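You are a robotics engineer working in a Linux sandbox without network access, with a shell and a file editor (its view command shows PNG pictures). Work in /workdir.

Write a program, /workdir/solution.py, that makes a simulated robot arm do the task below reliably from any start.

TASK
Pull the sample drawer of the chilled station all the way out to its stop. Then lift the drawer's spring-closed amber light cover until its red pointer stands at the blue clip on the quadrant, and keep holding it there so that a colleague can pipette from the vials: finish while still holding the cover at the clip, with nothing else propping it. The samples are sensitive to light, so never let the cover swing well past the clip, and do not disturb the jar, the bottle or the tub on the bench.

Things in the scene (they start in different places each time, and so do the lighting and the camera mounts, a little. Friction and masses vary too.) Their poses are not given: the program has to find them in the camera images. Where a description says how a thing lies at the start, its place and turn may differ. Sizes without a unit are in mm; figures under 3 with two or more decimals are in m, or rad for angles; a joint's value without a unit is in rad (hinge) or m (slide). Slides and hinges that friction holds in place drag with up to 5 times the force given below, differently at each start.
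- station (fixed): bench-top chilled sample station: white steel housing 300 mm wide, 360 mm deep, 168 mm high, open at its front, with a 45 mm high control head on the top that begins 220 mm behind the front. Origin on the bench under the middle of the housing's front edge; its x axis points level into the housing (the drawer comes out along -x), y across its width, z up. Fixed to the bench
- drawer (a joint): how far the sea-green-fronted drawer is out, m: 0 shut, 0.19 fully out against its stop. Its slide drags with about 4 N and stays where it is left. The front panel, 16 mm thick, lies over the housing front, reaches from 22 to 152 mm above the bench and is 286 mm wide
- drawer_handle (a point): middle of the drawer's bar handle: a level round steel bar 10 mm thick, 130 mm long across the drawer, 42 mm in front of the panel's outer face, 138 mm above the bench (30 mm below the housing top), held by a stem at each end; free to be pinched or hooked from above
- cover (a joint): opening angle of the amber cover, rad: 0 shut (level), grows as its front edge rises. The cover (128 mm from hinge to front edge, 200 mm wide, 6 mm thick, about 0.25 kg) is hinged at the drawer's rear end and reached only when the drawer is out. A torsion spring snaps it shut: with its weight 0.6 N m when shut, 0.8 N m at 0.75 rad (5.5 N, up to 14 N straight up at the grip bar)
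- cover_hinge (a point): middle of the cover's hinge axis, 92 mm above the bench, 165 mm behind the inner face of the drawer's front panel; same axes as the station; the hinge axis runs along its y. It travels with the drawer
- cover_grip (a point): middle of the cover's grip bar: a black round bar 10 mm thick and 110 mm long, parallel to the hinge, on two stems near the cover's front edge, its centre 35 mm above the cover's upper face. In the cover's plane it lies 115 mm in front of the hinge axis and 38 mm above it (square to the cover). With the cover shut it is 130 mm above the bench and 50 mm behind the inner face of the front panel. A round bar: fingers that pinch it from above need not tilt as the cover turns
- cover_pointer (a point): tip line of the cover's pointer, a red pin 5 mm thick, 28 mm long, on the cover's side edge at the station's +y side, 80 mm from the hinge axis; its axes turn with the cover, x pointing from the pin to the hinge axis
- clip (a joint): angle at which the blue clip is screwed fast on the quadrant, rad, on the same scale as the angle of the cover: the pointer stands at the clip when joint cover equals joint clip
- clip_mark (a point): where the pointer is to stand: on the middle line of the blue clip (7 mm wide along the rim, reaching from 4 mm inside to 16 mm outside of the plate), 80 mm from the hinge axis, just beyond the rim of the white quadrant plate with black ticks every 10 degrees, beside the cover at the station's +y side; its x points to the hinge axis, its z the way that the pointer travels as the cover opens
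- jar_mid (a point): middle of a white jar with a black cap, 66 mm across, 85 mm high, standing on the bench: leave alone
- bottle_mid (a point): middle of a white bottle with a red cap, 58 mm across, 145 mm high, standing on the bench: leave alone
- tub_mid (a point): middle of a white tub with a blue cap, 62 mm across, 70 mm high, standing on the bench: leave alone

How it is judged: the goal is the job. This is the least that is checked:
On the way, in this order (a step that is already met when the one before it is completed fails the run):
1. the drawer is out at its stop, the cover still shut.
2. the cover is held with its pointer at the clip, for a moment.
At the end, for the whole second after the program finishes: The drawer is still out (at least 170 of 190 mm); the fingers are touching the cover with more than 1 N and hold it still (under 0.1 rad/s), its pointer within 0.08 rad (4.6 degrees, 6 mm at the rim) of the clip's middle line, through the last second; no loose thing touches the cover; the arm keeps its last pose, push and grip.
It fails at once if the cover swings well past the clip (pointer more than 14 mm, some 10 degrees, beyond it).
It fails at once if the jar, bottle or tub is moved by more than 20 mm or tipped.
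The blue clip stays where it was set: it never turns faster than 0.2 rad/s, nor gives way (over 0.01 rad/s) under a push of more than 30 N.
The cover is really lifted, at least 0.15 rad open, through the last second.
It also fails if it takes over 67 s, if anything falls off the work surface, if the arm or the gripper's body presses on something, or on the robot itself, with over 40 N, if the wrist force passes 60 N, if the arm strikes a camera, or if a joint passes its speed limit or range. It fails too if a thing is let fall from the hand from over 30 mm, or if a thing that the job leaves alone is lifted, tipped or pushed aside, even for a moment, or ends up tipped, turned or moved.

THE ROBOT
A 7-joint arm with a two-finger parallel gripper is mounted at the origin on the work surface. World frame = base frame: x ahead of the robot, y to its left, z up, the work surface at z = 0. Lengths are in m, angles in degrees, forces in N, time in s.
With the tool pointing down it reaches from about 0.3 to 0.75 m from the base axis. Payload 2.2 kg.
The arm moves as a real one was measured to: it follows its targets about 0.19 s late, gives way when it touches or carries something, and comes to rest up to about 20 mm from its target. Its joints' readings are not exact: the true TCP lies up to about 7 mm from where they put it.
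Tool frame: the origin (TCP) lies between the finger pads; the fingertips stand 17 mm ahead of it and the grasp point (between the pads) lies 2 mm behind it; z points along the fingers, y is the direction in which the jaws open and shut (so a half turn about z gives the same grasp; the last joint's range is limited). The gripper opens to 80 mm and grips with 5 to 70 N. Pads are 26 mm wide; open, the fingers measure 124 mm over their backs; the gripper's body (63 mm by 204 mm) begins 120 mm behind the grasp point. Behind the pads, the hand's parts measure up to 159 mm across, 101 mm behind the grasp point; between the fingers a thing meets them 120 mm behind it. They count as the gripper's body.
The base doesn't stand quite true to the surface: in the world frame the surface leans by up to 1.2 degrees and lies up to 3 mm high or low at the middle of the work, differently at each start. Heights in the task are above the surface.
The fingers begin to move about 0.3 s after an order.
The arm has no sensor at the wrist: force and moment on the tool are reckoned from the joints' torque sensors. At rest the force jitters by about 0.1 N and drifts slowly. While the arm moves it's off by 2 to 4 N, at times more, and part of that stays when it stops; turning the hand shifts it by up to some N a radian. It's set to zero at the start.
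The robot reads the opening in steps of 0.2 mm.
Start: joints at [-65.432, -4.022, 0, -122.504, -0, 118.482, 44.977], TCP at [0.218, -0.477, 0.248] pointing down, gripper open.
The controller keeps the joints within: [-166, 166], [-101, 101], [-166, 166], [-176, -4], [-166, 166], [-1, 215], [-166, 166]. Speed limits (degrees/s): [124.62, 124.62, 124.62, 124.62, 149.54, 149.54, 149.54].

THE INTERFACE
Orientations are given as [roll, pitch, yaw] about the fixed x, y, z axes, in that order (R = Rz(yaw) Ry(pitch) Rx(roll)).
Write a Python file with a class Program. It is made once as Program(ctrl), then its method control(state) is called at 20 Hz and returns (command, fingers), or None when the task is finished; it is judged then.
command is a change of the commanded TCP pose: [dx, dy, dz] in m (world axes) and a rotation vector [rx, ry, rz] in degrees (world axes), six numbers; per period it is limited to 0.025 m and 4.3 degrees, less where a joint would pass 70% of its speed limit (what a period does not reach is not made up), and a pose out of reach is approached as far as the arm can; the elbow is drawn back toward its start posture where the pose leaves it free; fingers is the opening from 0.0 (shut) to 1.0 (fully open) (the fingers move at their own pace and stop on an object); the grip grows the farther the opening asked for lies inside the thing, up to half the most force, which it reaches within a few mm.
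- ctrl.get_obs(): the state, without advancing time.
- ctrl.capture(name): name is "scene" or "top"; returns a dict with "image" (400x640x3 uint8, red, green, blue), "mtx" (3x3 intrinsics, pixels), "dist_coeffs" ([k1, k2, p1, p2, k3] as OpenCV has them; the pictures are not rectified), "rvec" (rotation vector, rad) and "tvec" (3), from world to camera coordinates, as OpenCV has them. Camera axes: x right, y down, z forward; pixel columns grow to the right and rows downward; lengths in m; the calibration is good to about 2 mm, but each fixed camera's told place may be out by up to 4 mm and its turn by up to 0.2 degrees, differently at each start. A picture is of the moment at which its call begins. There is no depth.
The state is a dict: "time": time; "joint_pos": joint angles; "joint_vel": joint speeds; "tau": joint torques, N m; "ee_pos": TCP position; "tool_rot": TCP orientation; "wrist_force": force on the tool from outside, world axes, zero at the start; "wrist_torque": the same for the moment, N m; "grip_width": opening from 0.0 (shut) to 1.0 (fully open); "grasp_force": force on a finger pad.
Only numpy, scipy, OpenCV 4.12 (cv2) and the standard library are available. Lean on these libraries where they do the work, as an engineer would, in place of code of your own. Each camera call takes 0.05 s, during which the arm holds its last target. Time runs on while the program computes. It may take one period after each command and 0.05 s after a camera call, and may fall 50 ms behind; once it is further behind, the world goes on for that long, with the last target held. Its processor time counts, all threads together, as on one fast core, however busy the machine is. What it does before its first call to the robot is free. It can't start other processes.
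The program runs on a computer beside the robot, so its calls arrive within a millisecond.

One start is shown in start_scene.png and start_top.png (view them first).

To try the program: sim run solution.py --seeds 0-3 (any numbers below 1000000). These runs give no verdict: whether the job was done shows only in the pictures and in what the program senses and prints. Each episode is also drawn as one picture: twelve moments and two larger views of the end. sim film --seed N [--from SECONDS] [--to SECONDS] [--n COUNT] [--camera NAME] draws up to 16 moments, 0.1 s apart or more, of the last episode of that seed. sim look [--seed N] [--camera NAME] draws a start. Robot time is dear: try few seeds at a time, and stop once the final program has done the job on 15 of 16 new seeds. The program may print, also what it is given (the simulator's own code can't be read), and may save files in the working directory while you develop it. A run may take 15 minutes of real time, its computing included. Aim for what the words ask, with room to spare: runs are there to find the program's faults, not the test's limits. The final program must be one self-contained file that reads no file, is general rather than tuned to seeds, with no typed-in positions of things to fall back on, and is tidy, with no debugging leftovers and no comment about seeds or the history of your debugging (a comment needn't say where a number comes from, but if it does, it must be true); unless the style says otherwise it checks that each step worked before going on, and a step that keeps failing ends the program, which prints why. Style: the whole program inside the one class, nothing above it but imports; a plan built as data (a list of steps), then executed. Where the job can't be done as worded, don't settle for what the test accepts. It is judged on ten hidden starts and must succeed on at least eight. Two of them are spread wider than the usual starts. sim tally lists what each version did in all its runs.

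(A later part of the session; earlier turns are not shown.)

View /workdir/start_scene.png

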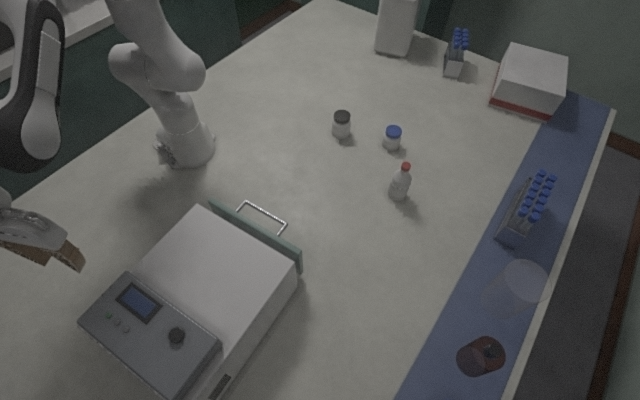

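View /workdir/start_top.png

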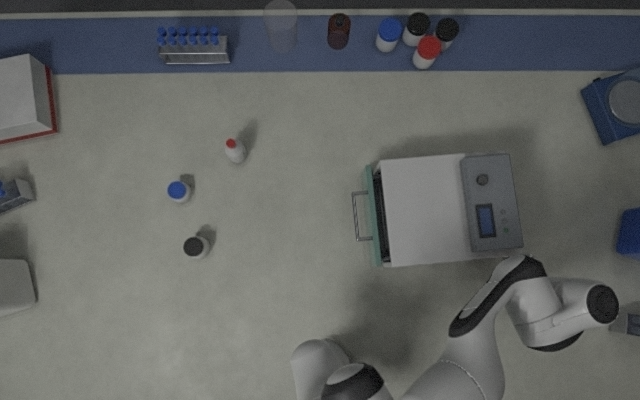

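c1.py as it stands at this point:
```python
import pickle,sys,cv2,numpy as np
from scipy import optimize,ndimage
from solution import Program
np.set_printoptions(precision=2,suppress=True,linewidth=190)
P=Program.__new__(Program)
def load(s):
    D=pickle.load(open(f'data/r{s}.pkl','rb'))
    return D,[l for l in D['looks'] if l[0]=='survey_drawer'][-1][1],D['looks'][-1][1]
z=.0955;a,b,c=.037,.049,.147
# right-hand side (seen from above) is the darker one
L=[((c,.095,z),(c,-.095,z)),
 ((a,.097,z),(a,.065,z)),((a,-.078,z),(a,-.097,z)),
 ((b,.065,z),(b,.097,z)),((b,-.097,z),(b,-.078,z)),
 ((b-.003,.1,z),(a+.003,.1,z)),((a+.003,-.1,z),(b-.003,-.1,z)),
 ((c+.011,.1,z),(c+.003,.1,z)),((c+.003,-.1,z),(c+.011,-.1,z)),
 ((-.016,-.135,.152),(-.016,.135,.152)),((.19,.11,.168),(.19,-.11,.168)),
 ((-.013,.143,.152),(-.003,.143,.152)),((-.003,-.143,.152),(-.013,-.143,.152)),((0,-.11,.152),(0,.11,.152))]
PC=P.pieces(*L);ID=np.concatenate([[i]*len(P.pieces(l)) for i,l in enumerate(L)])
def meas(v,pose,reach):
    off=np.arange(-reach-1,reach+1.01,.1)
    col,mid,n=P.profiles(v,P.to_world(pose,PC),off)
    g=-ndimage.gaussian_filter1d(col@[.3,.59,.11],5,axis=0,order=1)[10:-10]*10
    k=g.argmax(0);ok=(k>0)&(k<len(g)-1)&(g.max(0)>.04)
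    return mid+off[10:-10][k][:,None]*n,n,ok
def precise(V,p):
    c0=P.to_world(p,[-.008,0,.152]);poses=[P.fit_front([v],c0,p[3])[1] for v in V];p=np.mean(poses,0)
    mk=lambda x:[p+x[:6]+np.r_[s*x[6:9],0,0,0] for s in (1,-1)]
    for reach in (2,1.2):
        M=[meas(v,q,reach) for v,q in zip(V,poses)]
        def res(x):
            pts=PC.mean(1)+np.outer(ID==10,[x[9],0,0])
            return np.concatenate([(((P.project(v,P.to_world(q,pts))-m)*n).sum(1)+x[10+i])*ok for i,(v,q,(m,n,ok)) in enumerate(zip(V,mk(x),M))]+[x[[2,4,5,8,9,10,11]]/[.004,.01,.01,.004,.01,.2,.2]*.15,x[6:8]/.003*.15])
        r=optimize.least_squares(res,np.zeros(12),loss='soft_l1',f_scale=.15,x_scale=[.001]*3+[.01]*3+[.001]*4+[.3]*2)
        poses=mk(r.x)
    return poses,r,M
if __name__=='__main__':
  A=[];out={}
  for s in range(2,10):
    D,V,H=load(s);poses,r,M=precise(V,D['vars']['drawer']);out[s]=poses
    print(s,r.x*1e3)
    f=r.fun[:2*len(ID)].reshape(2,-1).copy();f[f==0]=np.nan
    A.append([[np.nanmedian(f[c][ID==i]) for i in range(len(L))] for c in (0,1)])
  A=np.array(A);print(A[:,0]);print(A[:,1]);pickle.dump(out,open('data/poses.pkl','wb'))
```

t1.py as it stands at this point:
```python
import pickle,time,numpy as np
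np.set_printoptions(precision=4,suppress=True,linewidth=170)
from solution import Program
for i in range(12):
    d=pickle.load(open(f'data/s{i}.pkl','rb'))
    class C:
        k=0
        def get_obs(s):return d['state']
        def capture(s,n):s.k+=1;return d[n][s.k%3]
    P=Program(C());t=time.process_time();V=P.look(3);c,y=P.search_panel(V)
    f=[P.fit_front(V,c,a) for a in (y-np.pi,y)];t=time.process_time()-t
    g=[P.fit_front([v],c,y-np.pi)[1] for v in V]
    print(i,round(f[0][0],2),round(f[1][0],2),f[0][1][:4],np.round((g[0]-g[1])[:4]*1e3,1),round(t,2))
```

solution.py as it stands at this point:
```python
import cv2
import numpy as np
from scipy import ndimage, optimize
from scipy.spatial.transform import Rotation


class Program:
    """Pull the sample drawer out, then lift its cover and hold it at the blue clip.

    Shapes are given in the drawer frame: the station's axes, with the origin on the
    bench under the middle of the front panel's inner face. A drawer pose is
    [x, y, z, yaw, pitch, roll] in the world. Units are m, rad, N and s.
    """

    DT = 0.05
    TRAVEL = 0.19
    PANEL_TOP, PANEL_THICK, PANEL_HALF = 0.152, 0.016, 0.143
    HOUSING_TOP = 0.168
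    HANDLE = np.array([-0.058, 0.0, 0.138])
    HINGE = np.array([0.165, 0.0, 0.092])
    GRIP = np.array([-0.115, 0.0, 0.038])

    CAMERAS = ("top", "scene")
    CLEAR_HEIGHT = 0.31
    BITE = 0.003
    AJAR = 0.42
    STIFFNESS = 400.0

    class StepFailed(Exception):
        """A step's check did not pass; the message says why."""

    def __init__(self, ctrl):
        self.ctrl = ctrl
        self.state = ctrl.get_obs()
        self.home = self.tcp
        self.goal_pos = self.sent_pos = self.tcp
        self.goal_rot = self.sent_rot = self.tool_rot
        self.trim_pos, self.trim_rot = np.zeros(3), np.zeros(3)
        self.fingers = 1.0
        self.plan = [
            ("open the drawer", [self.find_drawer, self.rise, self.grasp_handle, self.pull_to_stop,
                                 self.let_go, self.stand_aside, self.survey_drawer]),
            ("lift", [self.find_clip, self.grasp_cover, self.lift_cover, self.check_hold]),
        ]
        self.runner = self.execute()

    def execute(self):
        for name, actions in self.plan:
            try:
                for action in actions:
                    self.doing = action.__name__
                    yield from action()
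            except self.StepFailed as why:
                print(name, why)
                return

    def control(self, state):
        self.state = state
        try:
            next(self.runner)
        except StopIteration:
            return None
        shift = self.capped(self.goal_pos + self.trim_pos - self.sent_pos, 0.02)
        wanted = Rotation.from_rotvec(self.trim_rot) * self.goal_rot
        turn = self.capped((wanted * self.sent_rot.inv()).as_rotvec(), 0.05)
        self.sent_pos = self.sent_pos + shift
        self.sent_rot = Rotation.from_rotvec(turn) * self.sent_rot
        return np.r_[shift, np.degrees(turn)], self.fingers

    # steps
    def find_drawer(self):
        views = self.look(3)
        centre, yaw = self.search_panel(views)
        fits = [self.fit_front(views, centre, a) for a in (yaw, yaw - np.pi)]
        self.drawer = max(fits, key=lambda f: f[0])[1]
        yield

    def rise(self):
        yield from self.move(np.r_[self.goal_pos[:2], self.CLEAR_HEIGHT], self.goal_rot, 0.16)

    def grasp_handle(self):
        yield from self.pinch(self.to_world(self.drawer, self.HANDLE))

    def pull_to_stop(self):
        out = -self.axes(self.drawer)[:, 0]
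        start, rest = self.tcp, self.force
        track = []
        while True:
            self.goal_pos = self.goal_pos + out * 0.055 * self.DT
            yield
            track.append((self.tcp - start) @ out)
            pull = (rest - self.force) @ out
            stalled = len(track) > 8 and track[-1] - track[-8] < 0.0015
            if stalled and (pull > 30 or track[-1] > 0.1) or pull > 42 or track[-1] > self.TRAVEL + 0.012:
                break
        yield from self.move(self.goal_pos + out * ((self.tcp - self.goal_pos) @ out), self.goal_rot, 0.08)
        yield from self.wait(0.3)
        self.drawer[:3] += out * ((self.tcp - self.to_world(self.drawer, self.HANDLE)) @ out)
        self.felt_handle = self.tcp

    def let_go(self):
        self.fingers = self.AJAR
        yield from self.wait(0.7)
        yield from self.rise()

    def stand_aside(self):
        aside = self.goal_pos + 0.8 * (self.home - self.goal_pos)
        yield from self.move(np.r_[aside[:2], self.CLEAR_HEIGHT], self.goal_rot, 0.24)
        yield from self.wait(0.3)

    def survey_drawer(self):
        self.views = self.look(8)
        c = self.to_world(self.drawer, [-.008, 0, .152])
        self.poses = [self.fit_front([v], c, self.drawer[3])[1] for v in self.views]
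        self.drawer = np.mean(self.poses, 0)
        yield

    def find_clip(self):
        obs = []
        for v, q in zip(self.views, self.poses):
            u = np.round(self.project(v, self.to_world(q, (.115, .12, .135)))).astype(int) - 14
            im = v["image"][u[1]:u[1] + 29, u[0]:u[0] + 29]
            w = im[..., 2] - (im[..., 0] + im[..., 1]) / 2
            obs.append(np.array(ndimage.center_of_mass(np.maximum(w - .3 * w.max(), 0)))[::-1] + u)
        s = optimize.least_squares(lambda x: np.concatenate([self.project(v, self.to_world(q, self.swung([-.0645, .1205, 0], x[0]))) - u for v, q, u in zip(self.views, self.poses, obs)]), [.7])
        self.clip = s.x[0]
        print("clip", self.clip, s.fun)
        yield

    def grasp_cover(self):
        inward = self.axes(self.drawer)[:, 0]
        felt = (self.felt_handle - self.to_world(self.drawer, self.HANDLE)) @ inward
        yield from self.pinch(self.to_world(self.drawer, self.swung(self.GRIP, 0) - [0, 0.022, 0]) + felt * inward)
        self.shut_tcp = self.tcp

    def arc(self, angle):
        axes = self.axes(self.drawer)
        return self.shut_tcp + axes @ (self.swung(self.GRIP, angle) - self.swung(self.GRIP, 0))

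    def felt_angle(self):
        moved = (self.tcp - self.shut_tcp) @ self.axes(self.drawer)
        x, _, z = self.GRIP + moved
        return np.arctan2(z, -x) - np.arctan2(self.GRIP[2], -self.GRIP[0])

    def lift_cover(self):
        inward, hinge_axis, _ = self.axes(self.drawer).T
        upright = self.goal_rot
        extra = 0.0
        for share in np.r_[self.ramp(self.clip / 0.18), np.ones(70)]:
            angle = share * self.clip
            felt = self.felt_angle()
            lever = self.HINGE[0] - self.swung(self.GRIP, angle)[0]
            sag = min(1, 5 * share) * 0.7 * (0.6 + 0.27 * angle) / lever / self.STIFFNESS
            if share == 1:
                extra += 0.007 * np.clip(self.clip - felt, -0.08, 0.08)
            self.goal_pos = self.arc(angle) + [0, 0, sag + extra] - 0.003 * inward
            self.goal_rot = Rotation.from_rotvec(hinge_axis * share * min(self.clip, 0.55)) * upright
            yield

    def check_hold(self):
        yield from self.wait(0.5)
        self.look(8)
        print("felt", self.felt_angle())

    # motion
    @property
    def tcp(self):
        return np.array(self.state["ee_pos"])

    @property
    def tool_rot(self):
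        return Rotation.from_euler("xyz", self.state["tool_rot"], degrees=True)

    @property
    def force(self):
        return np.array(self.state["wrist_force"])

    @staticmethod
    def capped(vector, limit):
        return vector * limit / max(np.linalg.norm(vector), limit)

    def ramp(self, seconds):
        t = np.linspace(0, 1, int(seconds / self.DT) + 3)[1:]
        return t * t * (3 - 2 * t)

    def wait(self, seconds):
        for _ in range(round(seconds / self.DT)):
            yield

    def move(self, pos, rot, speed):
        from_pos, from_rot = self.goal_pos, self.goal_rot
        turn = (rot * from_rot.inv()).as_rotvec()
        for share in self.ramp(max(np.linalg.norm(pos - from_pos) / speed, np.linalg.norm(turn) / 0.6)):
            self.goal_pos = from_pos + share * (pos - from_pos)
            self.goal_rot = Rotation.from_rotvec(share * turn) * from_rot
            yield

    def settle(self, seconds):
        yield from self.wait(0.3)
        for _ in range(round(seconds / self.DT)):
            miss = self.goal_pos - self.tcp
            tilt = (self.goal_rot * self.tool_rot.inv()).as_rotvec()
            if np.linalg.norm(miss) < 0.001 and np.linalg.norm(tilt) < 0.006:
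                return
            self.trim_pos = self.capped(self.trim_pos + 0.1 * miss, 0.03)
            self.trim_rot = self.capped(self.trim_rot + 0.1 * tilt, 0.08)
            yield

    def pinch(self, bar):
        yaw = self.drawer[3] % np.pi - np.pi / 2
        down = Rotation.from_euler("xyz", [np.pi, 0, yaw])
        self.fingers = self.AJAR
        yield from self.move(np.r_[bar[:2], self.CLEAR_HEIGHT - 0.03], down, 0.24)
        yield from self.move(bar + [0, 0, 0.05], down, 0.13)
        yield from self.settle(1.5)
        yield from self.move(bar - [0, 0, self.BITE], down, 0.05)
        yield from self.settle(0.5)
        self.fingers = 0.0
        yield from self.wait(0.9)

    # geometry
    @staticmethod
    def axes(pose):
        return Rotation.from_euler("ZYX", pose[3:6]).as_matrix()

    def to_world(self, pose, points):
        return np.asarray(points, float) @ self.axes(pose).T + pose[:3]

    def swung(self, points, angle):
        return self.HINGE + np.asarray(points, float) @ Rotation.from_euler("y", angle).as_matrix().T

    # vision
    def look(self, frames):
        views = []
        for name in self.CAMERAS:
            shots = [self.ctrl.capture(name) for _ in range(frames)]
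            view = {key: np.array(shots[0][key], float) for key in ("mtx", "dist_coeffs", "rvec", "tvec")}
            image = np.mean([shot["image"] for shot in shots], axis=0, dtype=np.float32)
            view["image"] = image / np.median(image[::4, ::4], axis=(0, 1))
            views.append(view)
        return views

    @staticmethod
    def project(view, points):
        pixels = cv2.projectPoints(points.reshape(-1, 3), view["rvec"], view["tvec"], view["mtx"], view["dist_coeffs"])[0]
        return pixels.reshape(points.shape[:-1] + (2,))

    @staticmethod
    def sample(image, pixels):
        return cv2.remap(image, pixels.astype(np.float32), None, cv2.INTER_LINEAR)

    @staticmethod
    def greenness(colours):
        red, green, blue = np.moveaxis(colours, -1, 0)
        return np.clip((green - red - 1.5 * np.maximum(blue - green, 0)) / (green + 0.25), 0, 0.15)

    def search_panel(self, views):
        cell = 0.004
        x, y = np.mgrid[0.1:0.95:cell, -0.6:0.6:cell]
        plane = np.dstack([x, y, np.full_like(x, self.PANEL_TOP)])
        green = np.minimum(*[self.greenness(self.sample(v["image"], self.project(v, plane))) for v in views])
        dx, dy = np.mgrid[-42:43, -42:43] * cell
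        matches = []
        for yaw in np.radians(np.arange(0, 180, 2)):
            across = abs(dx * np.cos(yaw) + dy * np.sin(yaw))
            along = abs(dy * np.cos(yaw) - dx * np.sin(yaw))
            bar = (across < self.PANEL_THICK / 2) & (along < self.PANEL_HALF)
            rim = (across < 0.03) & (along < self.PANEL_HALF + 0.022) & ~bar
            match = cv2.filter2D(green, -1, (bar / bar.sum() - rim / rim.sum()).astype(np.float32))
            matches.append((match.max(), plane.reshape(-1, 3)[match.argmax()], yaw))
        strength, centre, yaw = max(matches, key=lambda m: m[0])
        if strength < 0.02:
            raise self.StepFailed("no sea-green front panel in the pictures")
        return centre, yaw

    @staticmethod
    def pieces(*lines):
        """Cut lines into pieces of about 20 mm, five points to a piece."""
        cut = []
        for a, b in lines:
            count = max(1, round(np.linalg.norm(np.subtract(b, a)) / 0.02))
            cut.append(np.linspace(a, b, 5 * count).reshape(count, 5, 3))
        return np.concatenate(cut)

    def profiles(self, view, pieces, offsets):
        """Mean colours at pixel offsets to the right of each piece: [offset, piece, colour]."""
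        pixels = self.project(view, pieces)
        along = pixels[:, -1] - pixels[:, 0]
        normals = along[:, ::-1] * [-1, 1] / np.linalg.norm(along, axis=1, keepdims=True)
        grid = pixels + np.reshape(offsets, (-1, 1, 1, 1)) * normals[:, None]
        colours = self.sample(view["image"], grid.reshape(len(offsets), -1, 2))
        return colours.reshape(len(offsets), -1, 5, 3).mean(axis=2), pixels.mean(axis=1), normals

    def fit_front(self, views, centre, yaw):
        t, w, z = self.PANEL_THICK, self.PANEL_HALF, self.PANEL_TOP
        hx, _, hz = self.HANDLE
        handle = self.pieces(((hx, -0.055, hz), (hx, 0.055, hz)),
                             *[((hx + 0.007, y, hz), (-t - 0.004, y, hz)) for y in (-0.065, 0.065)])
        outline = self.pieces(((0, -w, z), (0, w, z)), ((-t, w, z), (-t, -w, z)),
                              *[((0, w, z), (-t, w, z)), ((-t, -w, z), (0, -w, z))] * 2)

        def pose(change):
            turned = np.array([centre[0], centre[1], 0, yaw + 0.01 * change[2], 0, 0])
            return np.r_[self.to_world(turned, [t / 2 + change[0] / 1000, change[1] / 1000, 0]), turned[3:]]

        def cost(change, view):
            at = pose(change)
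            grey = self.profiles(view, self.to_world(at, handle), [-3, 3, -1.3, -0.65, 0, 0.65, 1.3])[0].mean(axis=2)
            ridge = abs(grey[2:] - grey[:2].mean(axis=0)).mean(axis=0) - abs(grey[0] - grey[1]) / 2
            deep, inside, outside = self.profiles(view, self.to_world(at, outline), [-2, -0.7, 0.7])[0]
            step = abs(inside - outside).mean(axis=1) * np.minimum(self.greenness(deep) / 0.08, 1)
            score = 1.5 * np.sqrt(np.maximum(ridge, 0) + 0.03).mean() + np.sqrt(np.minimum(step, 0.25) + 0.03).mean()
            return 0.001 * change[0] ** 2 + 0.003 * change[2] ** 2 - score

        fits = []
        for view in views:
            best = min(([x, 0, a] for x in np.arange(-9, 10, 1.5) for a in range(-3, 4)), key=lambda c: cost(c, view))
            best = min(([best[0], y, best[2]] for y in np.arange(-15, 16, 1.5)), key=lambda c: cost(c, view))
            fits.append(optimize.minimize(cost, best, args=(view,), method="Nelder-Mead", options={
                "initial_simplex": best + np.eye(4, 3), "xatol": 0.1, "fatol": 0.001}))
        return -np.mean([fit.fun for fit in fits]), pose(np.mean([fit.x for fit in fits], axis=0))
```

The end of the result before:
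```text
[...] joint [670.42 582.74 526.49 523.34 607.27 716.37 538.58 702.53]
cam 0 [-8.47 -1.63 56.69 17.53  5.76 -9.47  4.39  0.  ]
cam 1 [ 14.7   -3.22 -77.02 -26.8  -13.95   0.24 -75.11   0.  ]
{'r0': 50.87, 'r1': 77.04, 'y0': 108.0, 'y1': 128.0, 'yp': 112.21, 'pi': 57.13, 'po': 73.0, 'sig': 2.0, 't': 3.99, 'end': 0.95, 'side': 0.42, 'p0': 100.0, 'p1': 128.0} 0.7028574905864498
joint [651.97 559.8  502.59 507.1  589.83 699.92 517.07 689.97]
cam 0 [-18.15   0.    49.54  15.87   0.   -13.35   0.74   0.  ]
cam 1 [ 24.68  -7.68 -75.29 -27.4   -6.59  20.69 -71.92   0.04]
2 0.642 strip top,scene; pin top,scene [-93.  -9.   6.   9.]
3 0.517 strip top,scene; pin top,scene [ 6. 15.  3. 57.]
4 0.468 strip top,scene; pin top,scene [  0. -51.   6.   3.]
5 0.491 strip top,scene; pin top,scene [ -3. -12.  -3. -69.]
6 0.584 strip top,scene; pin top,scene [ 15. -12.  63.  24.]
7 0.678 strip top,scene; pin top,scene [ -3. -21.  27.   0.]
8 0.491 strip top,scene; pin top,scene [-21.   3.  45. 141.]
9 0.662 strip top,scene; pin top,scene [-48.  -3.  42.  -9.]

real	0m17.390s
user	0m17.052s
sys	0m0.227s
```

```bash
cd /workdir; export OPENBLAS_NUM_THREADS=1; cp solution.py old1.py; cat > solution.py <<'E'
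import itertools

import cv2
import numpy as np
from scipy import ndimage, optimize
from scipy.spatial.transform import Rotation


class Program:
    """Pull the sample drawer out, then lift its cover and hold it at the blue clip.

    Shapes are given in the drawer frame (the station's axes, with the origin on the
    bench under the middle of the front panel's inner face) or, for what turns about
    the hinge, from the middle of the hinge at angle zero. A drawer pose is
    [x, y, z, yaw, pitch, roll] in the world. Units are m, rad, N and s.
    """

    # The station, in the drawer frame.
    TRAVEL = 0.19
    PANEL_TOP, PANEL_THICK, PANEL_HALF = 0.152, 0.016, 0.143
    HOUSING_TOP = 0.168
    HANDLE = np.array([-0.058, 0.0, 0.138])
    HINGE = np.array([0.165, 0.0, 0.092])

    # Parts about the hinge; a box is its x, y and z ranges.
    GRIP = np.array([-0.115, -0.022, 0.038])  # off centre, so that the arm leaves the pointer in view
    AMBER_BOX = ((-0.116, -0.018), (0.04, 0.1), (-0.003, 0.003))
    POINTER_BOX = ((-0.0822, -0.0778), (0.1, 0.128), (-0.0022, 0.0022))
    CLIP_BOX = ((-0.077, -0.051), (0.108, 0.128), (-0.0035, 0.0035))
    QUADRANT_SECTION = ((-0.074, -0.056), (0.110, 0.1145), (0.0,))
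    QUADRANT_END = 1.0
    SHUT_TORQUE, TORQUE_PER_RAD = 0.6, 0.27

    # The robot and its cameras.
    DT = 0.05
    STIFFNESS = 400.0    # N/m with which the TCP is drawn to its target
    CLEAR_HEIGHT = 0.31  # TCP height that clears the station and the containers
    BITE = 0.004         # how far the TCP goes below the middle of a bar
    AJAR = 0.42          # finger opening that fits between the handle and the panel
    MOST_LEAN = 0.55     # lean of the hand that keeps its body well above the housing
    CAMERAS = ("top", "scene")
    PATCH = 32           # side of the cut-out around the quadrant, pixels
    COLOUR_BLUR = 2.0    # sigma of the cameras' colour blur, pixels

    TRIES = 3
    LAST_RETRY_TIME = 48.0

    class StepFailed(Exception):
        """A step's check did not pass; the message says why."""

    def __init__(self, ctrl):
        self.ctrl = ctrl
        self.state = ctrl.get_obs()
        self.home = self.goal_pos = self.sent_pos = self.tcp
        self.upright = self.goal_rot = self.sent_rot = self.tool_rot
        self.trim_pos, self.trim_rot = np.zeros(3), np.zeros(3)
        self.fingers = 1.0
        self.attempt = 0
        self.drawer = None      # the drawer's pose
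        self.views = None       # pictures of the open drawer
        self.view_poses = None  # the open drawer's pose as each camera sees it
        self.clip = None        # the clip's angle
        self.stop_tcp = None    # TCP when it held the handle at the stop
        self.shut_tcp = self.shut_force = None  # TCP and force when it held the shut cover

        # Each step: its name, its actions (which check their own results) and what to do before a retry.
        self.plan = [
            ("find the drawer",
             [self.find_drawer],
             [self.rise]),
            ("grasp the handle",
             [self.rise, self.grasp_handle],
             [self.let_go, self.stand_aside, self.find_drawer]),
            ("pull the drawer to its stop",
             [self.pull_to_stop, self.let_go, self.stand_aside, self.survey_open_drawer],
             [self.let_go, self.stand_aside, self.find_drawer, self.grasp_handle]),
            ("find the clip",
             [self.find_clip],
             [self.stand_aside, self.survey_open_drawer]),
            ("grasp the cover",
             [self.grasp_cover],
             [self.let_go]),
            ("hold the cover at the clip",
             [self.lift_cover, self.creep_to_clip, self.check_hold],
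             [self.lower_cover, self.let_go, self.grasp_cover]),
        ]
        self.runner = self.execute()

    # ---- Running the plan. Actions are generators that yield once a period. ----

    def execute(self):
        for name, actions, recovery in self.plan:
            for self.attempt in range(self.TRIES):
                try:
                    for action in (recovery if self.attempt else []) + actions:
                        yield from action()
                    break
                except self.StepFailed as why:
                    if self.attempt == self.TRIES - 1 or self.state["time"] > self.LAST_RETRY_TIME:
                        print(f"Giving up, could not {name}: {why}")
                        return
                    print(f"Trying again to {name}: {why}")
        print(f"Holding the cover at {self.cover_angle:.3f} rad; the clip is at {self.clip:.3f} rad.")

    def control(self, state):
        self.state = state
        try:
            next(self.runner)
        except StopIteration:
            return None
        shift = self.capped(self.goal_pos + self.trim_pos - self.sent_pos, 0.02)
        wanted = Rotation.from_rotvec(self.trim_rot) * self.goal_rot
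        turn = self.capped((wanted * self.sent_rot.inv()).as_rotvec(), 0.05)
        self.sent_pos = self.sent_pos + shift
        self.sent_rot = Rotation.from_rotvec(turn) * self.sent_rot
        return np.r_[shift, np.degrees(turn)], self.fingers

    # ---- Actions ----

    def find_drawer(self):
        views = self.look(3)
        centre, yaw = self.search_panel(views)
        fits = [self.fit_front(views, centre, facing) for facing in (yaw, yaw - np.pi)]
        self.drawer = max(fits, key=lambda fit: fit[0])[1]
        yield

    def rise(self):
        yield from self.move(np.r_[self.goal_pos[:2], self.CLEAR_HEIGHT], self.goal_rot, 0.16)

    def grasp_handle(self):
        yield from self.pinch(self.to_world(self.drawer, self.HANDLE))

    def pull_to_stop(self):
        """Draw the target outward until the drawer no longer follows, then ease off."""
        out = -self.axes(self.drawer)[:, 0]
        start, rest_force = self.tcp, self.force
        travel = []
        for _ in self.wait(6.0):
            self.goal_pos = self.goal_pos + out * 0.055 * self.DT
            yield
            self.check_grip()
            travel.append((self.tcp - start) @ out)
            pull = (rest_force - self.force) @ out
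            stalled = len(travel) > 8 and travel[-1] - travel[-8] < 0.0015
            if pull > 40 or (stalled and (pull > 32 or travel[-1] > self.TRAVEL / 2)):
                break
        yield from self.move(self.goal_pos + out * ((self.tcp - self.goal_pos) @ out), self.goal_rot, 0.08)
        yield from self.wait(0.3)
        self.stop_tcp = self.tcp
        self.drawer[:3] += out * ((self.tcp - start) @ out)

    def let_go(self):
        self.fingers = self.AJAR
        yield from self.wait(0.7)
        yield from self.rise()

    def stand_aside(self):
        """Go most of the way back to the start, out of the cameras' view of the drawer."""
        aside = self.goal_pos + 0.85 * (self.home - self.goal_pos)
        yield from self.move(np.r_[aside[:2], self.CLEAR_HEIGHT], self.goal_rot, 0.24)
        yield from self.wait(0.3)

    def survey_open_drawer(self):
        self.views = self.look(6)
        self.view_poses, opening = self.fit_open_drawer(self.views)
        if abs(opening - self.TRAVEL) > 0.004:
            raise self.StepFailed(f"it is seen {1000 * opening:.0f} mm out")
        self.drawer = np.mean(self.view_poses, axis=0)
        yield

    def find_clip(self):
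        """Match a drawing of the clip to both pictures.

        Shade on the clip shifts its colour radially and sideways, so the drawing may shift a little too.
        """
        def misfit(guess):
            residuals = [self.colour_misfit(view, pose, guess[0], 0.0, [*guess[1:], 0])[..., 0]
                         for view, pose in zip(self.views, self.view_poses)]
            return np.sum(np.square(residuals)) + 5000 * np.sum(np.square(guess[1:]))

        angles = np.arange(0.15, 1.2, 0.05)
        misfits = [misfit([angle, 0, 0]) for angle in angles]
        fit = self.minimise(misfit, [angles[np.argmin(misfits)], 0, 0], [0.04, 0.001, 0.001])
        if fit.fun > 0.5 * max(misfits) or not angles[0] < fit.x[0] < angles[-1]:
            raise self.StepFailed("no blue clip is seen on the quadrant")
        self.clip = fit.x[0]
        yield

    def grasp_cover(self):
        """Pinch the grip bar, allowing for how far the handle was felt from where it is seen."""
        inward = self.axes(self.drawer)[:, 0]
        offset = (self.stop_tcp - self.to_world(self.drawer, self.HANDLE)) @ inward
        yield from self.pinch(self.to_world(self.drawer, self.HINGE + self.GRIP) + offset * inward)
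        self.shut_tcp, self.shut_force = self.tcp, self.force

    def lift_cover(self):
        for share in self.ramp(self.clip / 0.16):
            self.aim_cover(share * (self.clip - 0.03))
            yield
            self.check_grip()
        yield from self.wait(0.4)

    def creep_to_clip(self):
        """Raise or lower the target until the cover has stayed at the clip for a second."""
        rise_per_rad = np.sum(self.GRIP[::2] ** 2) / self.lever(self.clip)
        raised, steady = 0.0, 0.0
        for _ in self.wait(5.0):
            miss = self.clip - self.cover_angle
            steady = steady + self.DT if abs(miss) < 0.008 else 0.0
            if steady > 1.0 or abs(raised) > 0.05:
                return
            step = 0.06 * rise_per_rad * np.clip(miss, -0.06, 0.06)
            raised += step
            self.goal_pos = self.goal_pos + [0, 0, step]
            yield
            self.check_grip()

    def check_hold(self):
        before = self.cover_angle
        seen = self.see_pointer(self.look(4))
        yield from self.wait(0.3)
        self.check_grip()
        if (self.shut_force - self.force)[2] < 3:
            raise self.StepFailed("the hand does not feel the cover's spring")
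        if abs(np.hypot(*self.held_grip[::2]) - np.hypot(*self.GRIP[::2])) > 0.007:
            raise self.StepFailed("the drawer has slid back or the bar has slipped")
        if abs(self.cover_angle - self.clip) > 0.025 or abs(self.cover_angle - before) > 0.02:
            raise self.StepFailed(f"the cover is at {self.cover_angle:.2f} rad, not at rest at {self.clip:.2f} rad")
        if abs(seen - self.clip) > 0.08:
            raise self.StepFailed(f"the pointer is seen {seen - self.clip:+.2f} rad from the clip")

    def lower_cover(self):
        angle = np.clip(self.cover_angle, 0, self.clip)
        for share in self.ramp(angle / 0.3):
            self.aim_cover((1 - share) * angle)
            yield
        yield from self.wait(0.4)

    # ---- The cover in the hand ----

    def lever(self, angle):
        """Level distance from the hinge to the grip bar."""
        return self.HINGE[0] - self.swung(self.GRIP, angle)[0]

    def aim_cover(self, angle):
        """Set the target that holds the cover at an angle.

        The target lies straight above the bar, since a level push would slide the drawer
        back in. The hand leans with the cover, so that the bar does not roll on the pads.
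        """
        axes = self.axes(self.drawer)
        load = min(1, angle / 0.1) * (self.SHUT_TORQUE + self.TORQUE_PER_RAD * angle) / self.lever(angle)
        moved = self.swung(self.GRIP, angle) - self.swung(self.GRIP, 0)
        self.goal_pos = self.shut_tcp + axes @ (moved + [0, 0, min(load, 25) / self.STIFFNESS])
        self.goal_rot = Rotation.from_rotvec(axes[:, 1] * min(angle, self.MOST_LEAN)) * self.upright

    @property
    def held_grip(self):
        """Where the hand has the grip bar, from the hinge in the drawer's axes."""
        return self.GRIP + (self.tcp - self.shut_tcp) @ self.axes(self.drawer)

    @property
    def cover_angle(self):
        x, _, z = self.held_grip
        return np.arctan2(z, -x) - np.arctan2(self.GRIP[2], -self.GRIP[0])

    # ---- Motion ----

    @property
    def tcp(self):
        return np.array(self.state["ee_pos"])

    @property
    def tool_rot(self):
        return Rotation.from_euler("xyz", self.state["tool_rot"], degrees=True)

    @property
    def force(self):
        return np.array(self.state["wrist_force"])

    def wait(self, seconds):
        for _ in range(round(seconds / self.DT)):
            yield

    def ramp(self, seconds):
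        """A smooth rise from 0 to 1, one value for each period."""
        t = np.linspace(0, 1, int(seconds / self.DT) + 3)[1:]
        return t * t * (3 - 2 * t)

    def move(self, pos, rot, speed):
        from_pos, from_rot = self.goal_pos, self.goal_rot
        turn = (rot * from_rot.inv()).as_rotvec()
        for share in self.ramp(max(np.linalg.norm(pos - from_pos) / speed, np.linalg.norm(turn) / 0.6)):
            self.goal_pos = from_pos + share * (pos - from_pos)
            self.goal_rot = Rotation.from_rotvec(share * turn) * from_rot
            yield

    def settle(self, seconds):
        """Trim the target until the free arm rests at its goal."""
        yield from self.wait(0.3)
        for _ in self.wait(seconds):
            miss = self.goal_pos - self.tcp
            tilt = (self.goal_rot * self.tool_rot.inv()).as_rotvec()
            if np.linalg.norm(miss) < 0.001 and np.linalg.norm(tilt) < 0.006:
                return
            self.trim_pos = self.capped(self.trim_pos + 0.1 * miss, 0.03)
            self.trim_rot = self.capped(self.trim_rot + 0.1 * tilt, 0.08)
            yield

    def pinch(self, bar):
        """Come down on a bar that lies across the drawer and shut the fingers on it."""
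        self.upright = Rotation.from_euler("xyz", [np.pi, 0, self.drawer[3] % np.pi - np.pi / 2])
        self.fingers = self.AJAR + 0.08 * self.attempt
        yield from self.move(np.r_[bar[:2], self.CLEAR_HEIGHT - 0.03], self.upright, 0.24)
        yield from self.move(bar + [0, 0, 0.05], self.upright, 0.13)
        yield from self.settle(1.5)
        free_force = self.force
        yield from self.move(bar - [0, 0, self.BITE], self.upright, 0.05)
        yield from self.settle(0.5)
        if self.tcp[2] - self.goal_pos[2] > 0.008 and (self.force - free_force)[2] > 5:
            raise self.StepFailed("the fingers were stopped on the way down")
        self.fingers = 0.0
        yield from self.wait(1.0)
        self.check_grip()

    def check_grip(self):
        if not 0.04 < self.state["grip_width"] < 0.18 or self.state["grasp_force"] < 10:
            raise self.StepFailed("the bar is not between the fingers")

    # ---- Geometry ----

    @staticmethod
    def capped(vector, limit):
        return vector * limit / max(np.linalg.norm(vector), limit)

    @staticmethod
    def axes(pose):
        return Rotation.from_euler("ZYX", pose[3:]).as_matrix()

    def to_world(self, pose, points):
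        return np.asarray(points, float) @ self.axes(pose).T + pose[:3]

    def swung(self, points, angle):
        """Points given from the hinge, opened by an angle, in the drawer frame."""
        return self.HINGE + points @ Rotation.from_euler("y", angle).as_matrix().T

    @staticmethod
    def corners(box):
        return np.array(list(itertools.product(*box)))

    @staticmethod
    def pieces(*lines):
        """Cut lines into pieces of about 20 mm, five points to a piece."""
        cut = []
        for a, b in lines:
            count = max(1, round(np.linalg.norm(np.subtract(b, a)) / 0.02))
            cut.append(np.linspace(a, b, 5 * count).reshape(count, 5, 3))
        return np.concatenate(cut)

    @staticmethod
    def minimise(cost, start, steps):
        simplex = start + np.eye(len(start) + 1, len(start)) * steps
        return optimize.minimize(cost, start, method="Nelder-Mead",
                                 options={"initial_simplex": simplex, "maxfev": 70})

    # ---- Pictures ----

    def look(self, frames):
        """A view from each camera: the mean of some frames, scaled so that its median colour is white."""
        views = []
        for name in self.CAMERAS:
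            shots = [self.ctrl.capture(name) for _ in range(frames)]
            view = {key: np.array(shots[0][key], float) for key in ("mtx", "dist_coeffs", "rvec", "tvec")}
            image = np.mean([shot["image"] for shot in shots], axis=0, dtype=np.float32)
            view["image"] = image / np.median(image[::4, ::4], axis=(0, 1))
            views.append(view)
        return views

    @staticmethod
    def project(view, points):
        pixels, _ = cv2.projectPoints(points.reshape(-1, 3), view["rvec"], view["tvec"],
                                      view["mtx"], view["dist_coeffs"])
        return pixels.reshape(points.shape[:-1] + (2,))

    @staticmethod
    def sample(view, pixels):
        return cv2.remap(view["image"], pixels.astype(np.float32), None, cv2.INTER_LINEAR)

    def profiles(self, view, pieces, offsets):
        """Colours [offset, piece] at pixel offsets to the right of pieces, with their middles and normals."""
        pixels = self.project(view, pieces)
        along = pixels[:, -1] - pixels[:, 0]
        normals = along[:, ::-1] * [-1, 1] / np.linalg.norm(along, axis=1, keepdims=True)
        grid = pixels + np.reshape(offsets, (-1, 1, 1, 1)) * normals[:, None]
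        colours = self.sample(view, grid.reshape(len(offsets), -1, 2))
        return colours.reshape(len(offsets), -1, 5, 3).mean(axis=2), pixels.mean(axis=1), normals

    @staticmethod
    def greenness(colours):
        red, green, blue = np.moveaxis(colours, -1, 0)
        return np.clip((green - red - 1.5 * np.maximum(blue - green, 0)) / (green + 0.25), 0, 0.15)

    # ---- Seeing the drawer ----

    def search_panel(self, views):
        """Search the workspace for the panel's green top: its middle, and its yaw up to a half turn."""
        cell = 0.004
        x, y = np.mgrid[0.1:0.95:cell, -0.6:0.6:cell]
        plane = np.dstack([x, y, np.full_like(x, self.PANEL_TOP)])
        green = np.minimum(*[self.greenness(self.sample(view, self.project(view, plane))) for view in views])
        dx, dy = np.mgrid[-42:43, -42:43] * cell
        matches = []
        for yaw in np.radians(np.arange(0, 180, 2)):
            across = abs(dx * np.cos(yaw) + dy * np.sin(yaw))
            along = abs(dy * np.cos(yaw) - dx * np.sin(yaw))
            bar = (across < self.PANEL_THICK / 2) & (along < self.PANEL_HALF)
            rim = (across < 0.03) & (along < self.PANEL_HALF + 0.022) & ~bar
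            match = cv2.filter2D(green, -1, (bar / bar.sum() - rim / rim.sum()).astype(np.float32))
            matches.append((match.max(), plane.reshape(-1, 3)[match.argmax()], yaw))
        strength, centre, yaw = max(matches, key=lambda found: found[0])
        if strength < 0.02:
            raise self.StepFailed("no sea-green front panel is seen")
        return centre, yaw

    def fit_front(self, views, centre, yaw):
        """Fit the handle and the panel's outline near a guess of the panel: a score and the drawer's pose."""
        t, w, z = self.PANEL_THICK, self.PANEL_HALF, self.PANEL_TOP
        hx, _, hz = self.HANDLE
        handle = self.pieces(((hx, -0.055, hz), (hx, 0.055, hz)),
                             *[((hx + 0.007, y, hz), (-t - 0.004, y, hz)) for y in (-0.065, 0.065)])
        outline = self.pieces(((0, -w, z), (0, w, z)), ((-t, w, z), (-t, -w, z)),
                              *[((0, w, z), (-t, w, z)), ((-t, -w, z), (0, -w, z))] * 2)

        def pose(change):
            turned = np.array([centre[0], centre[1], 0, yaw + change[2], 0, 0])
            return np.r_[self.to_world(turned, [t / 2 + change[0], change[1], 0]), turned[3:]]

        def fit(view):
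            def cost(change):
                at = pose(change)
                colours = self.profiles(view, self.to_world(at, handle), [-3, 3, -1.3, -0.65, 0, 0.65, 1.3])[0]
                beside, on = np.split(colours.mean(axis=2), [2])
                ridge = abs(on - beside.mean(axis=0)).mean(axis=0) - abs(beside[0] - beside[1]) / 2
                deep, inside, outside = self.profiles(view, self.to_world(at, outline), [-2, -0.7, 0.7])[0]
                edge = abs(inside - outside).mean(axis=1) * np.minimum(self.greenness(deep) / 0.08, 1)
                score = 1.5 * np.sqrt(ridge.clip(min=0) + 0.03).mean() + np.sqrt(edge.clip(max=0.25) + 0.03).mean()
                return 1000 * change[0] ** 2 + 30 * change[2] ** 2 - score

            best = min(itertools.product(np.linspace(-0.009, 0.009, 13), [0], np.linspace(-0.03, 0.03, 7)), key=cost)
            best = min(([best[0], y, best[2]] for y in np.linspace(-0.015, 0.015, 21)), key=cost)
            return self.minimise(cost, best, [0.001, 0.001, 0.01])

        fits = [fit(view) for view in views]
        return -np.mean([found.fun for found in fits]), pose(np.mean([found.x for found in fits], axis=0))

    def open_drawer_edges(self, view):
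        """Edges of the open drawer, each darker on its right, and which of them belong to the housing."""
        front, back, rear, z = 0.037, 0.049, 0.147, 0.0955  # the white strips along the shut cover
        t, w, top = self.PANEL_THICK, self.PANEL_HALF, self.PANEL_TOP
        eye = -Rotation.from_rotvec(view["rvec"]).inv().apply(view["tvec"])
        if (eye - self.drawer[:3]) @ self.axes(self.drawer)[:, 1] > 0:
            far_end = ((-0.003, -w, top), (0.003 - t, -w, top))
        else:
            far_end = ((0.003 - t, w, top), (-0.003, w, top))
        drawer = self.pieces(
            ((-t, -0.135, top), (-t, 0.135, top)), ((0, -0.11, top), (0, 0.11, top)), far_end,
            ((front, 0.097, z), (front, 0.065, z)), ((front, -0.078, z), (front, -0.097, z)),
            ((back, 0.065, z), (back, 0.097, z)), ((back, -0.097, z), (back, -0.078, z)),
            ((back - 0.003, 0.1, z), (front + 0.003, 0.1, z)), ((front + 0.003, -0.1, z), (back - 0.003, -0.1, z)),
            ((rear + 0.011, 0.1, z), (rear + 0.003, 0.1, z)), ((rear + 0.003, -0.1, z), (rear + 0.011, -0.1, z)),
            ((rear, 0.095, z), (rear, -0.095, z)))
        housing = self.pieces(((self.TRAVEL, 0.11, self.HOUSING_TOP), (self.TRAVEL, -0.11, self.HOUSING_TOP)))
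        return np.concatenate([drawer, housing]), np.repeat([False, True], [len(drawer), len(housing)])

    def find_edges(self, view, pieces, reach):
        """The steepest fall in brightness within some pixels of each piece: pixel, normal, whether found."""
        offsets = np.arange(-reach - 1.5, reach + 1.51, 0.05)
        colours, middles, normals = self.profiles(view, pieces, offsets)
        fall = -ndimage.gaussian_filter1d(colours @ [0.3, 0.59, 0.11], 10, axis=0, order=1)[30:-30]
        peak = fall.argmax(axis=0)
        found = (peak > 0) & (peak < len(fall) - 1) & (fall.max(axis=0) > 0.002)
        return middles + offsets[30 + peak, None] * normals, normals, found

    def fit_open_drawer(self, views):
        """Fit the open drawer's edges: its pose for each camera, and how far it is out.

        The unknowns are the change of pose (6), the disagreement between the two cameras (3),
        the housing's shift (1) and, for each camera, how far bright areas bleed into dark ones (2).
        """
        spread = np.array([0.02, 0.02, 0.003, 0.05, 0.01, 0.01, 0.003, 0.003, 0.004, 0.02, 0.2, 0.2])
        edge_noise = 0.15
        panel = self.to_world(self.drawer, [-self.PANEL_THICK / 2, 0, self.PANEL_TOP])
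        poses = [self.fit_front([view], panel, self.drawer[3])[1] for view in views]
        guess = np.mean(poses, axis=0)
        models = [self.open_drawer_edges(view) for view in views]

        def poses_of(x):
            return [guess + x[:6] + sign * np.r_[x[6:9], 0, 0, 0] for sign in (1, -1)]

        def residuals(x, edges):
            rows = [edge_noise * x / spread]
            for view, pose, bleed, (pieces, on_housing), (pixels, normals, found) in zip(
                    views, poses_of(x), x[10:], models, edges):
                points = self.to_world(pose, pieces.mean(axis=1) + np.outer(on_housing, [x[9], 0, 0]))
                rows.append((np.sum((self.project(view, points) - pixels) * normals, axis=1) + bleed)[found])
            return np.concatenate(rows)

        for reach in (2.0, 2.0, 1.2):
            edges = [self.find_edges(view, self.to_world(pose, pieces), reach)
                     for view, pose, (pieces, _) in zip(views, poses, models)]
            fit = optimize.least_squares(residuals, np.zeros(12), args=(edges,), x_scale=spread,
                                         loss="soft_l1", f_scale=edge_noise, max_nfev=25)
            poses = poses_of(fit.x)
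        found = np.concatenate([edge[2] for edge in edges])
        on_housing = np.concatenate([model[1] for model in models])
        if found.mean() < 0.5 or found[on_housing].mean() < 0.3:
            raise self.StepFailed("the pictures do not show it fully out")
        return poses, self.TRAVEL + fit.x[9]

    # ---- Seeing the clip and the pointer ----

    def colour_misfit(self, view, pose, clip, cover, clip_shift=(0, 0, 0)):
        """Draw clip, pointer and cover at given angles: the blue and red that this leaves unexplained."""
        block = self.swung(self.corners(self.CLIP_BOX) + clip_shift, clip)
        sections = [self.swung(self.corners(self.QUADRANT_SECTION), angle)
                    for angle in np.linspace(clip + 0.05, max(self.QUADRANT_END, clip + 0.06), 5)]
        # Convex solids from far to near, each in its layer; the quadrant only hides what lies behind it.
        solids = [(self.swung(self.corners(self.AMBER_BOX), cover), (0, 0, 255)),
                  (block, (120, 0, 0)), (block[1::2], (255, 0, 0)),
                  *[(np.vstack(pair), (0, 0, 0)) for pair in zip(sections, sections[1:])]]
        solids.insert(len(solids) if cover else 1, (self.swung(self.corners(self.POINTER_BOX), cover), (0, 255, 0)))

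        size, fine = self.PATCH, 6
        middle = self.swung(self.corners(self.CLIP_BOX).mean(axis=0), self.QUADRANT_END / 2)
        origin = np.round(self.project(view, self.to_world(pose, middle))) - size // 2
        canvas = np.zeros((size * fine, size * fine, 3), np.uint8)
        for points, layer in solids:
            pixels = (self.project(view, self.to_world(pose, points)) - origin + 0.5) * fine - 0.5
            cv2.fillPoly(canvas, [cv2.convexHull(np.round(16 * pixels).astype(np.int32))], layer, cv2.LINE_AA, 4)
        layers = cv2.resize(canvas.astype(np.float32) / 255, (size, size), interpolation=cv2.INTER_AREA)
        layers = np.c_[cv2.GaussianBlur(layers, (0, 0), self.COLOUR_BLUR).reshape(-1, 3), np.ones(size * size)]

        colours = self.sample(view, origin + np.mgrid[:size, :size].T).reshape(-1, 3)
        tints = colours[:, [2, 0]] - colours[:, [1]]
        weights = (1 - layers[:, [2]]) ** 3  # the amber sheet is uneven, and the arm may hide it
        paints = np.linalg.lstsq(weights * layers, weights * tints, rcond=None)[0]
        return (weights * (tints - layers @ paints)).reshape(size, size, 2)

    def see_pointer(self, views):
        """The cover's angle, from where the red pointer is seen."""
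        def misfit(cover):
            return sum(np.sum(self.colour_misfit(view, pose, self.clip, cover) ** 2)
                       for view, pose in zip(views, self.view_poses))

        return min(self.clip + np.linspace(-0.24, 0.24, 49), key=misfit)
E
sed -i 's/from solution import/from old1 import/' c1.py
cat > t2.py <<'E'
import pickle,time,sys,numpy as np
np.set_printoptions(precision=3,suppress=True,linewidth=170)
from solution import Program
for s in range(int(sys.argv[1]),int(sys.argv[2])+1):
    D=pickle.load(open(f'data/r{s}.pkl','rb'))
    class C:
        def get_obs(s):return D['log'][-1][3]
    P=Program(C());P.drawer=D['vars']['drawer'].copy();P.shut_tcp=D['vars']['shut_tcp']
    P.views=[l for l in D['looks'] if l[0].startswith('survey')][-1][1]
    t=time.process_time();P.view_poses,o=P.fit_open_drawer(P.views)
    m=P.minimise;F=[]
    P.minimise=lambda c,a,b:(F.append((m(c,a,b),c)),F[-1][0])[1]
    list(P.find_clip());f,c=F[-1];seen=P.see_pointer(D['looks'][-1][1]);t=time.process_time()-t
    th=P.clip+np.arange(-.1,.1,.004);fx=th[np.argmin([c([a,0,0]) for a in th])]
    pc=P.pieces(((-.076,.121,-.0035),(-.076,.126,-.0035)));v,q=P.views[0],P.view_poses[0]
    px,n,ok=P.find_edges(v,P.to_world(q,P.swung(pc,P.clip)),1.5)
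    e=th[np.argmin([abs(((P.project(v,P.to_world(q,P.swung(pc,a))).mean(1)-px)*n).sum()) for a in th])]
    print(s,f"open {o*1e3:.1f} clip {P.clip:.3f} (run {D['vars']['clip']:.3f}) fixed {fx-P.clip:+.3f} lumedge {e-P.clip:+.3f}",f.x[1:]*1e3,f"ratio {f.fun/max(c([.15,0,0]),c([1.15,0,0])):.2f} seen-felt {seen-P.cover_angle:+.3f} t {t:.2f}")
E
python3 t2.py 2 9; python3 t1.py | cut -c1-70
```

```text
2 open 191.6 clip 0.665 (run 0.643) fixed +0.000 lumedge +0.056 [-0.142 -0.246] ratio 0.03 seen-felt +0.013 t 0.46
3 open 191.6 clip 0.570 (run 0.518) fixed -0.008 lumedge +0.068 [-0.259  0.018] ratio 0.11 seen-felt +0.013 t 0.45
4 open 191.5 clip 0.512 (run 0.476) fixed +0.024 lumedge +0.080 [0.698 0.173] ratio 0.07 seen-felt +0.054 t 0.42
5 open 190.5 clip 0.521 (run 0.495) fixed +0.000 lumedge +0.088 [ 0.09  -0.054] ratio 0.06 seen-felt -0.020 t 0.40
6 open 190.2 clip 0.600 (run 0.590) fixed +0.000 lumedge +0.028 [-0.01  0.04] ratio 0.04 seen-felt +0.027 t 0.40
7 open 190.2 clip 0.717 (run 0.679) fixed -0.020 lumedge +0.012 [-0.588 -0.827] ratio 0.03 seen-felt -0.002 t 0.41
8 open 189.3 clip 0.528 (run 0.494) fixed -0.004 lumedge +0.032 [-0.16   0.436] ratio 0.11 seen-felt -0.003 t 0.43
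9 open 190.4 clip 0.686 (run 0.669) fixed +0.004 lumedge +0.080 [ 0.559 -0.347] ratio 0.05 seen-felt +0.004 t 0.43
0 1.23 0.67 [ 0.4645 -0.1845  0.     -1.857 ] [ 7.7  0.4  0.  -1.2] 0.
1 1.27 0.74 [ 0.5607 -0.1275  0.     -1.3007] [-5.4  9.   0.   8. ] 0.
2 1.29 0.71 [ 0.5258 -0.1019  0.     -1.8169] [ 5.1 -1.5  0.   1.2] 0.
3 1.21 0.67 [ 0.545  -0.0681  0.     -1.513 ] [  0.5  -2.9   0.  -17.6
4 0.92 0.63 [ 0.6063 -0.0438  0.     -1.8218] [-1.1 -4.   0.   2.4] 0.
5 1.39 0.72 [ 0.5168 -0.1479  0.     -1.701 ] [-3.   1.7  0.  -4.2] 0.
6 0.91 0.62 [ 0.5256 -0.1755  0.     -1.6456] [-4.6 -2.9  0.   6.1] 0.
7 1.25 0.69 [ 0.4491 -0.1973  0.     -1.7373] [ 5.6 -2.7  0.   1.2] 0.
8 1.09 0.69 [ 0.507  -0.0846  0.     -1.4002] [-5.2 -1.4  0.   4.3] 0.
9 1.08 0.66 [ 0.4989 -0.2082  0.     -1.3999] [ 7.  -2.2  0.  -4.5] 0.
10 1.12 0.64 [ 0.5186 -0.2478  0.     -1.7811] [-5.6 -2.4  0.  -6.1] 0
11 1.04 0.69 [ 0.4206 -0.1472  0.     -1.858 ] [-5.   2.6  0.   9.7] 0
```

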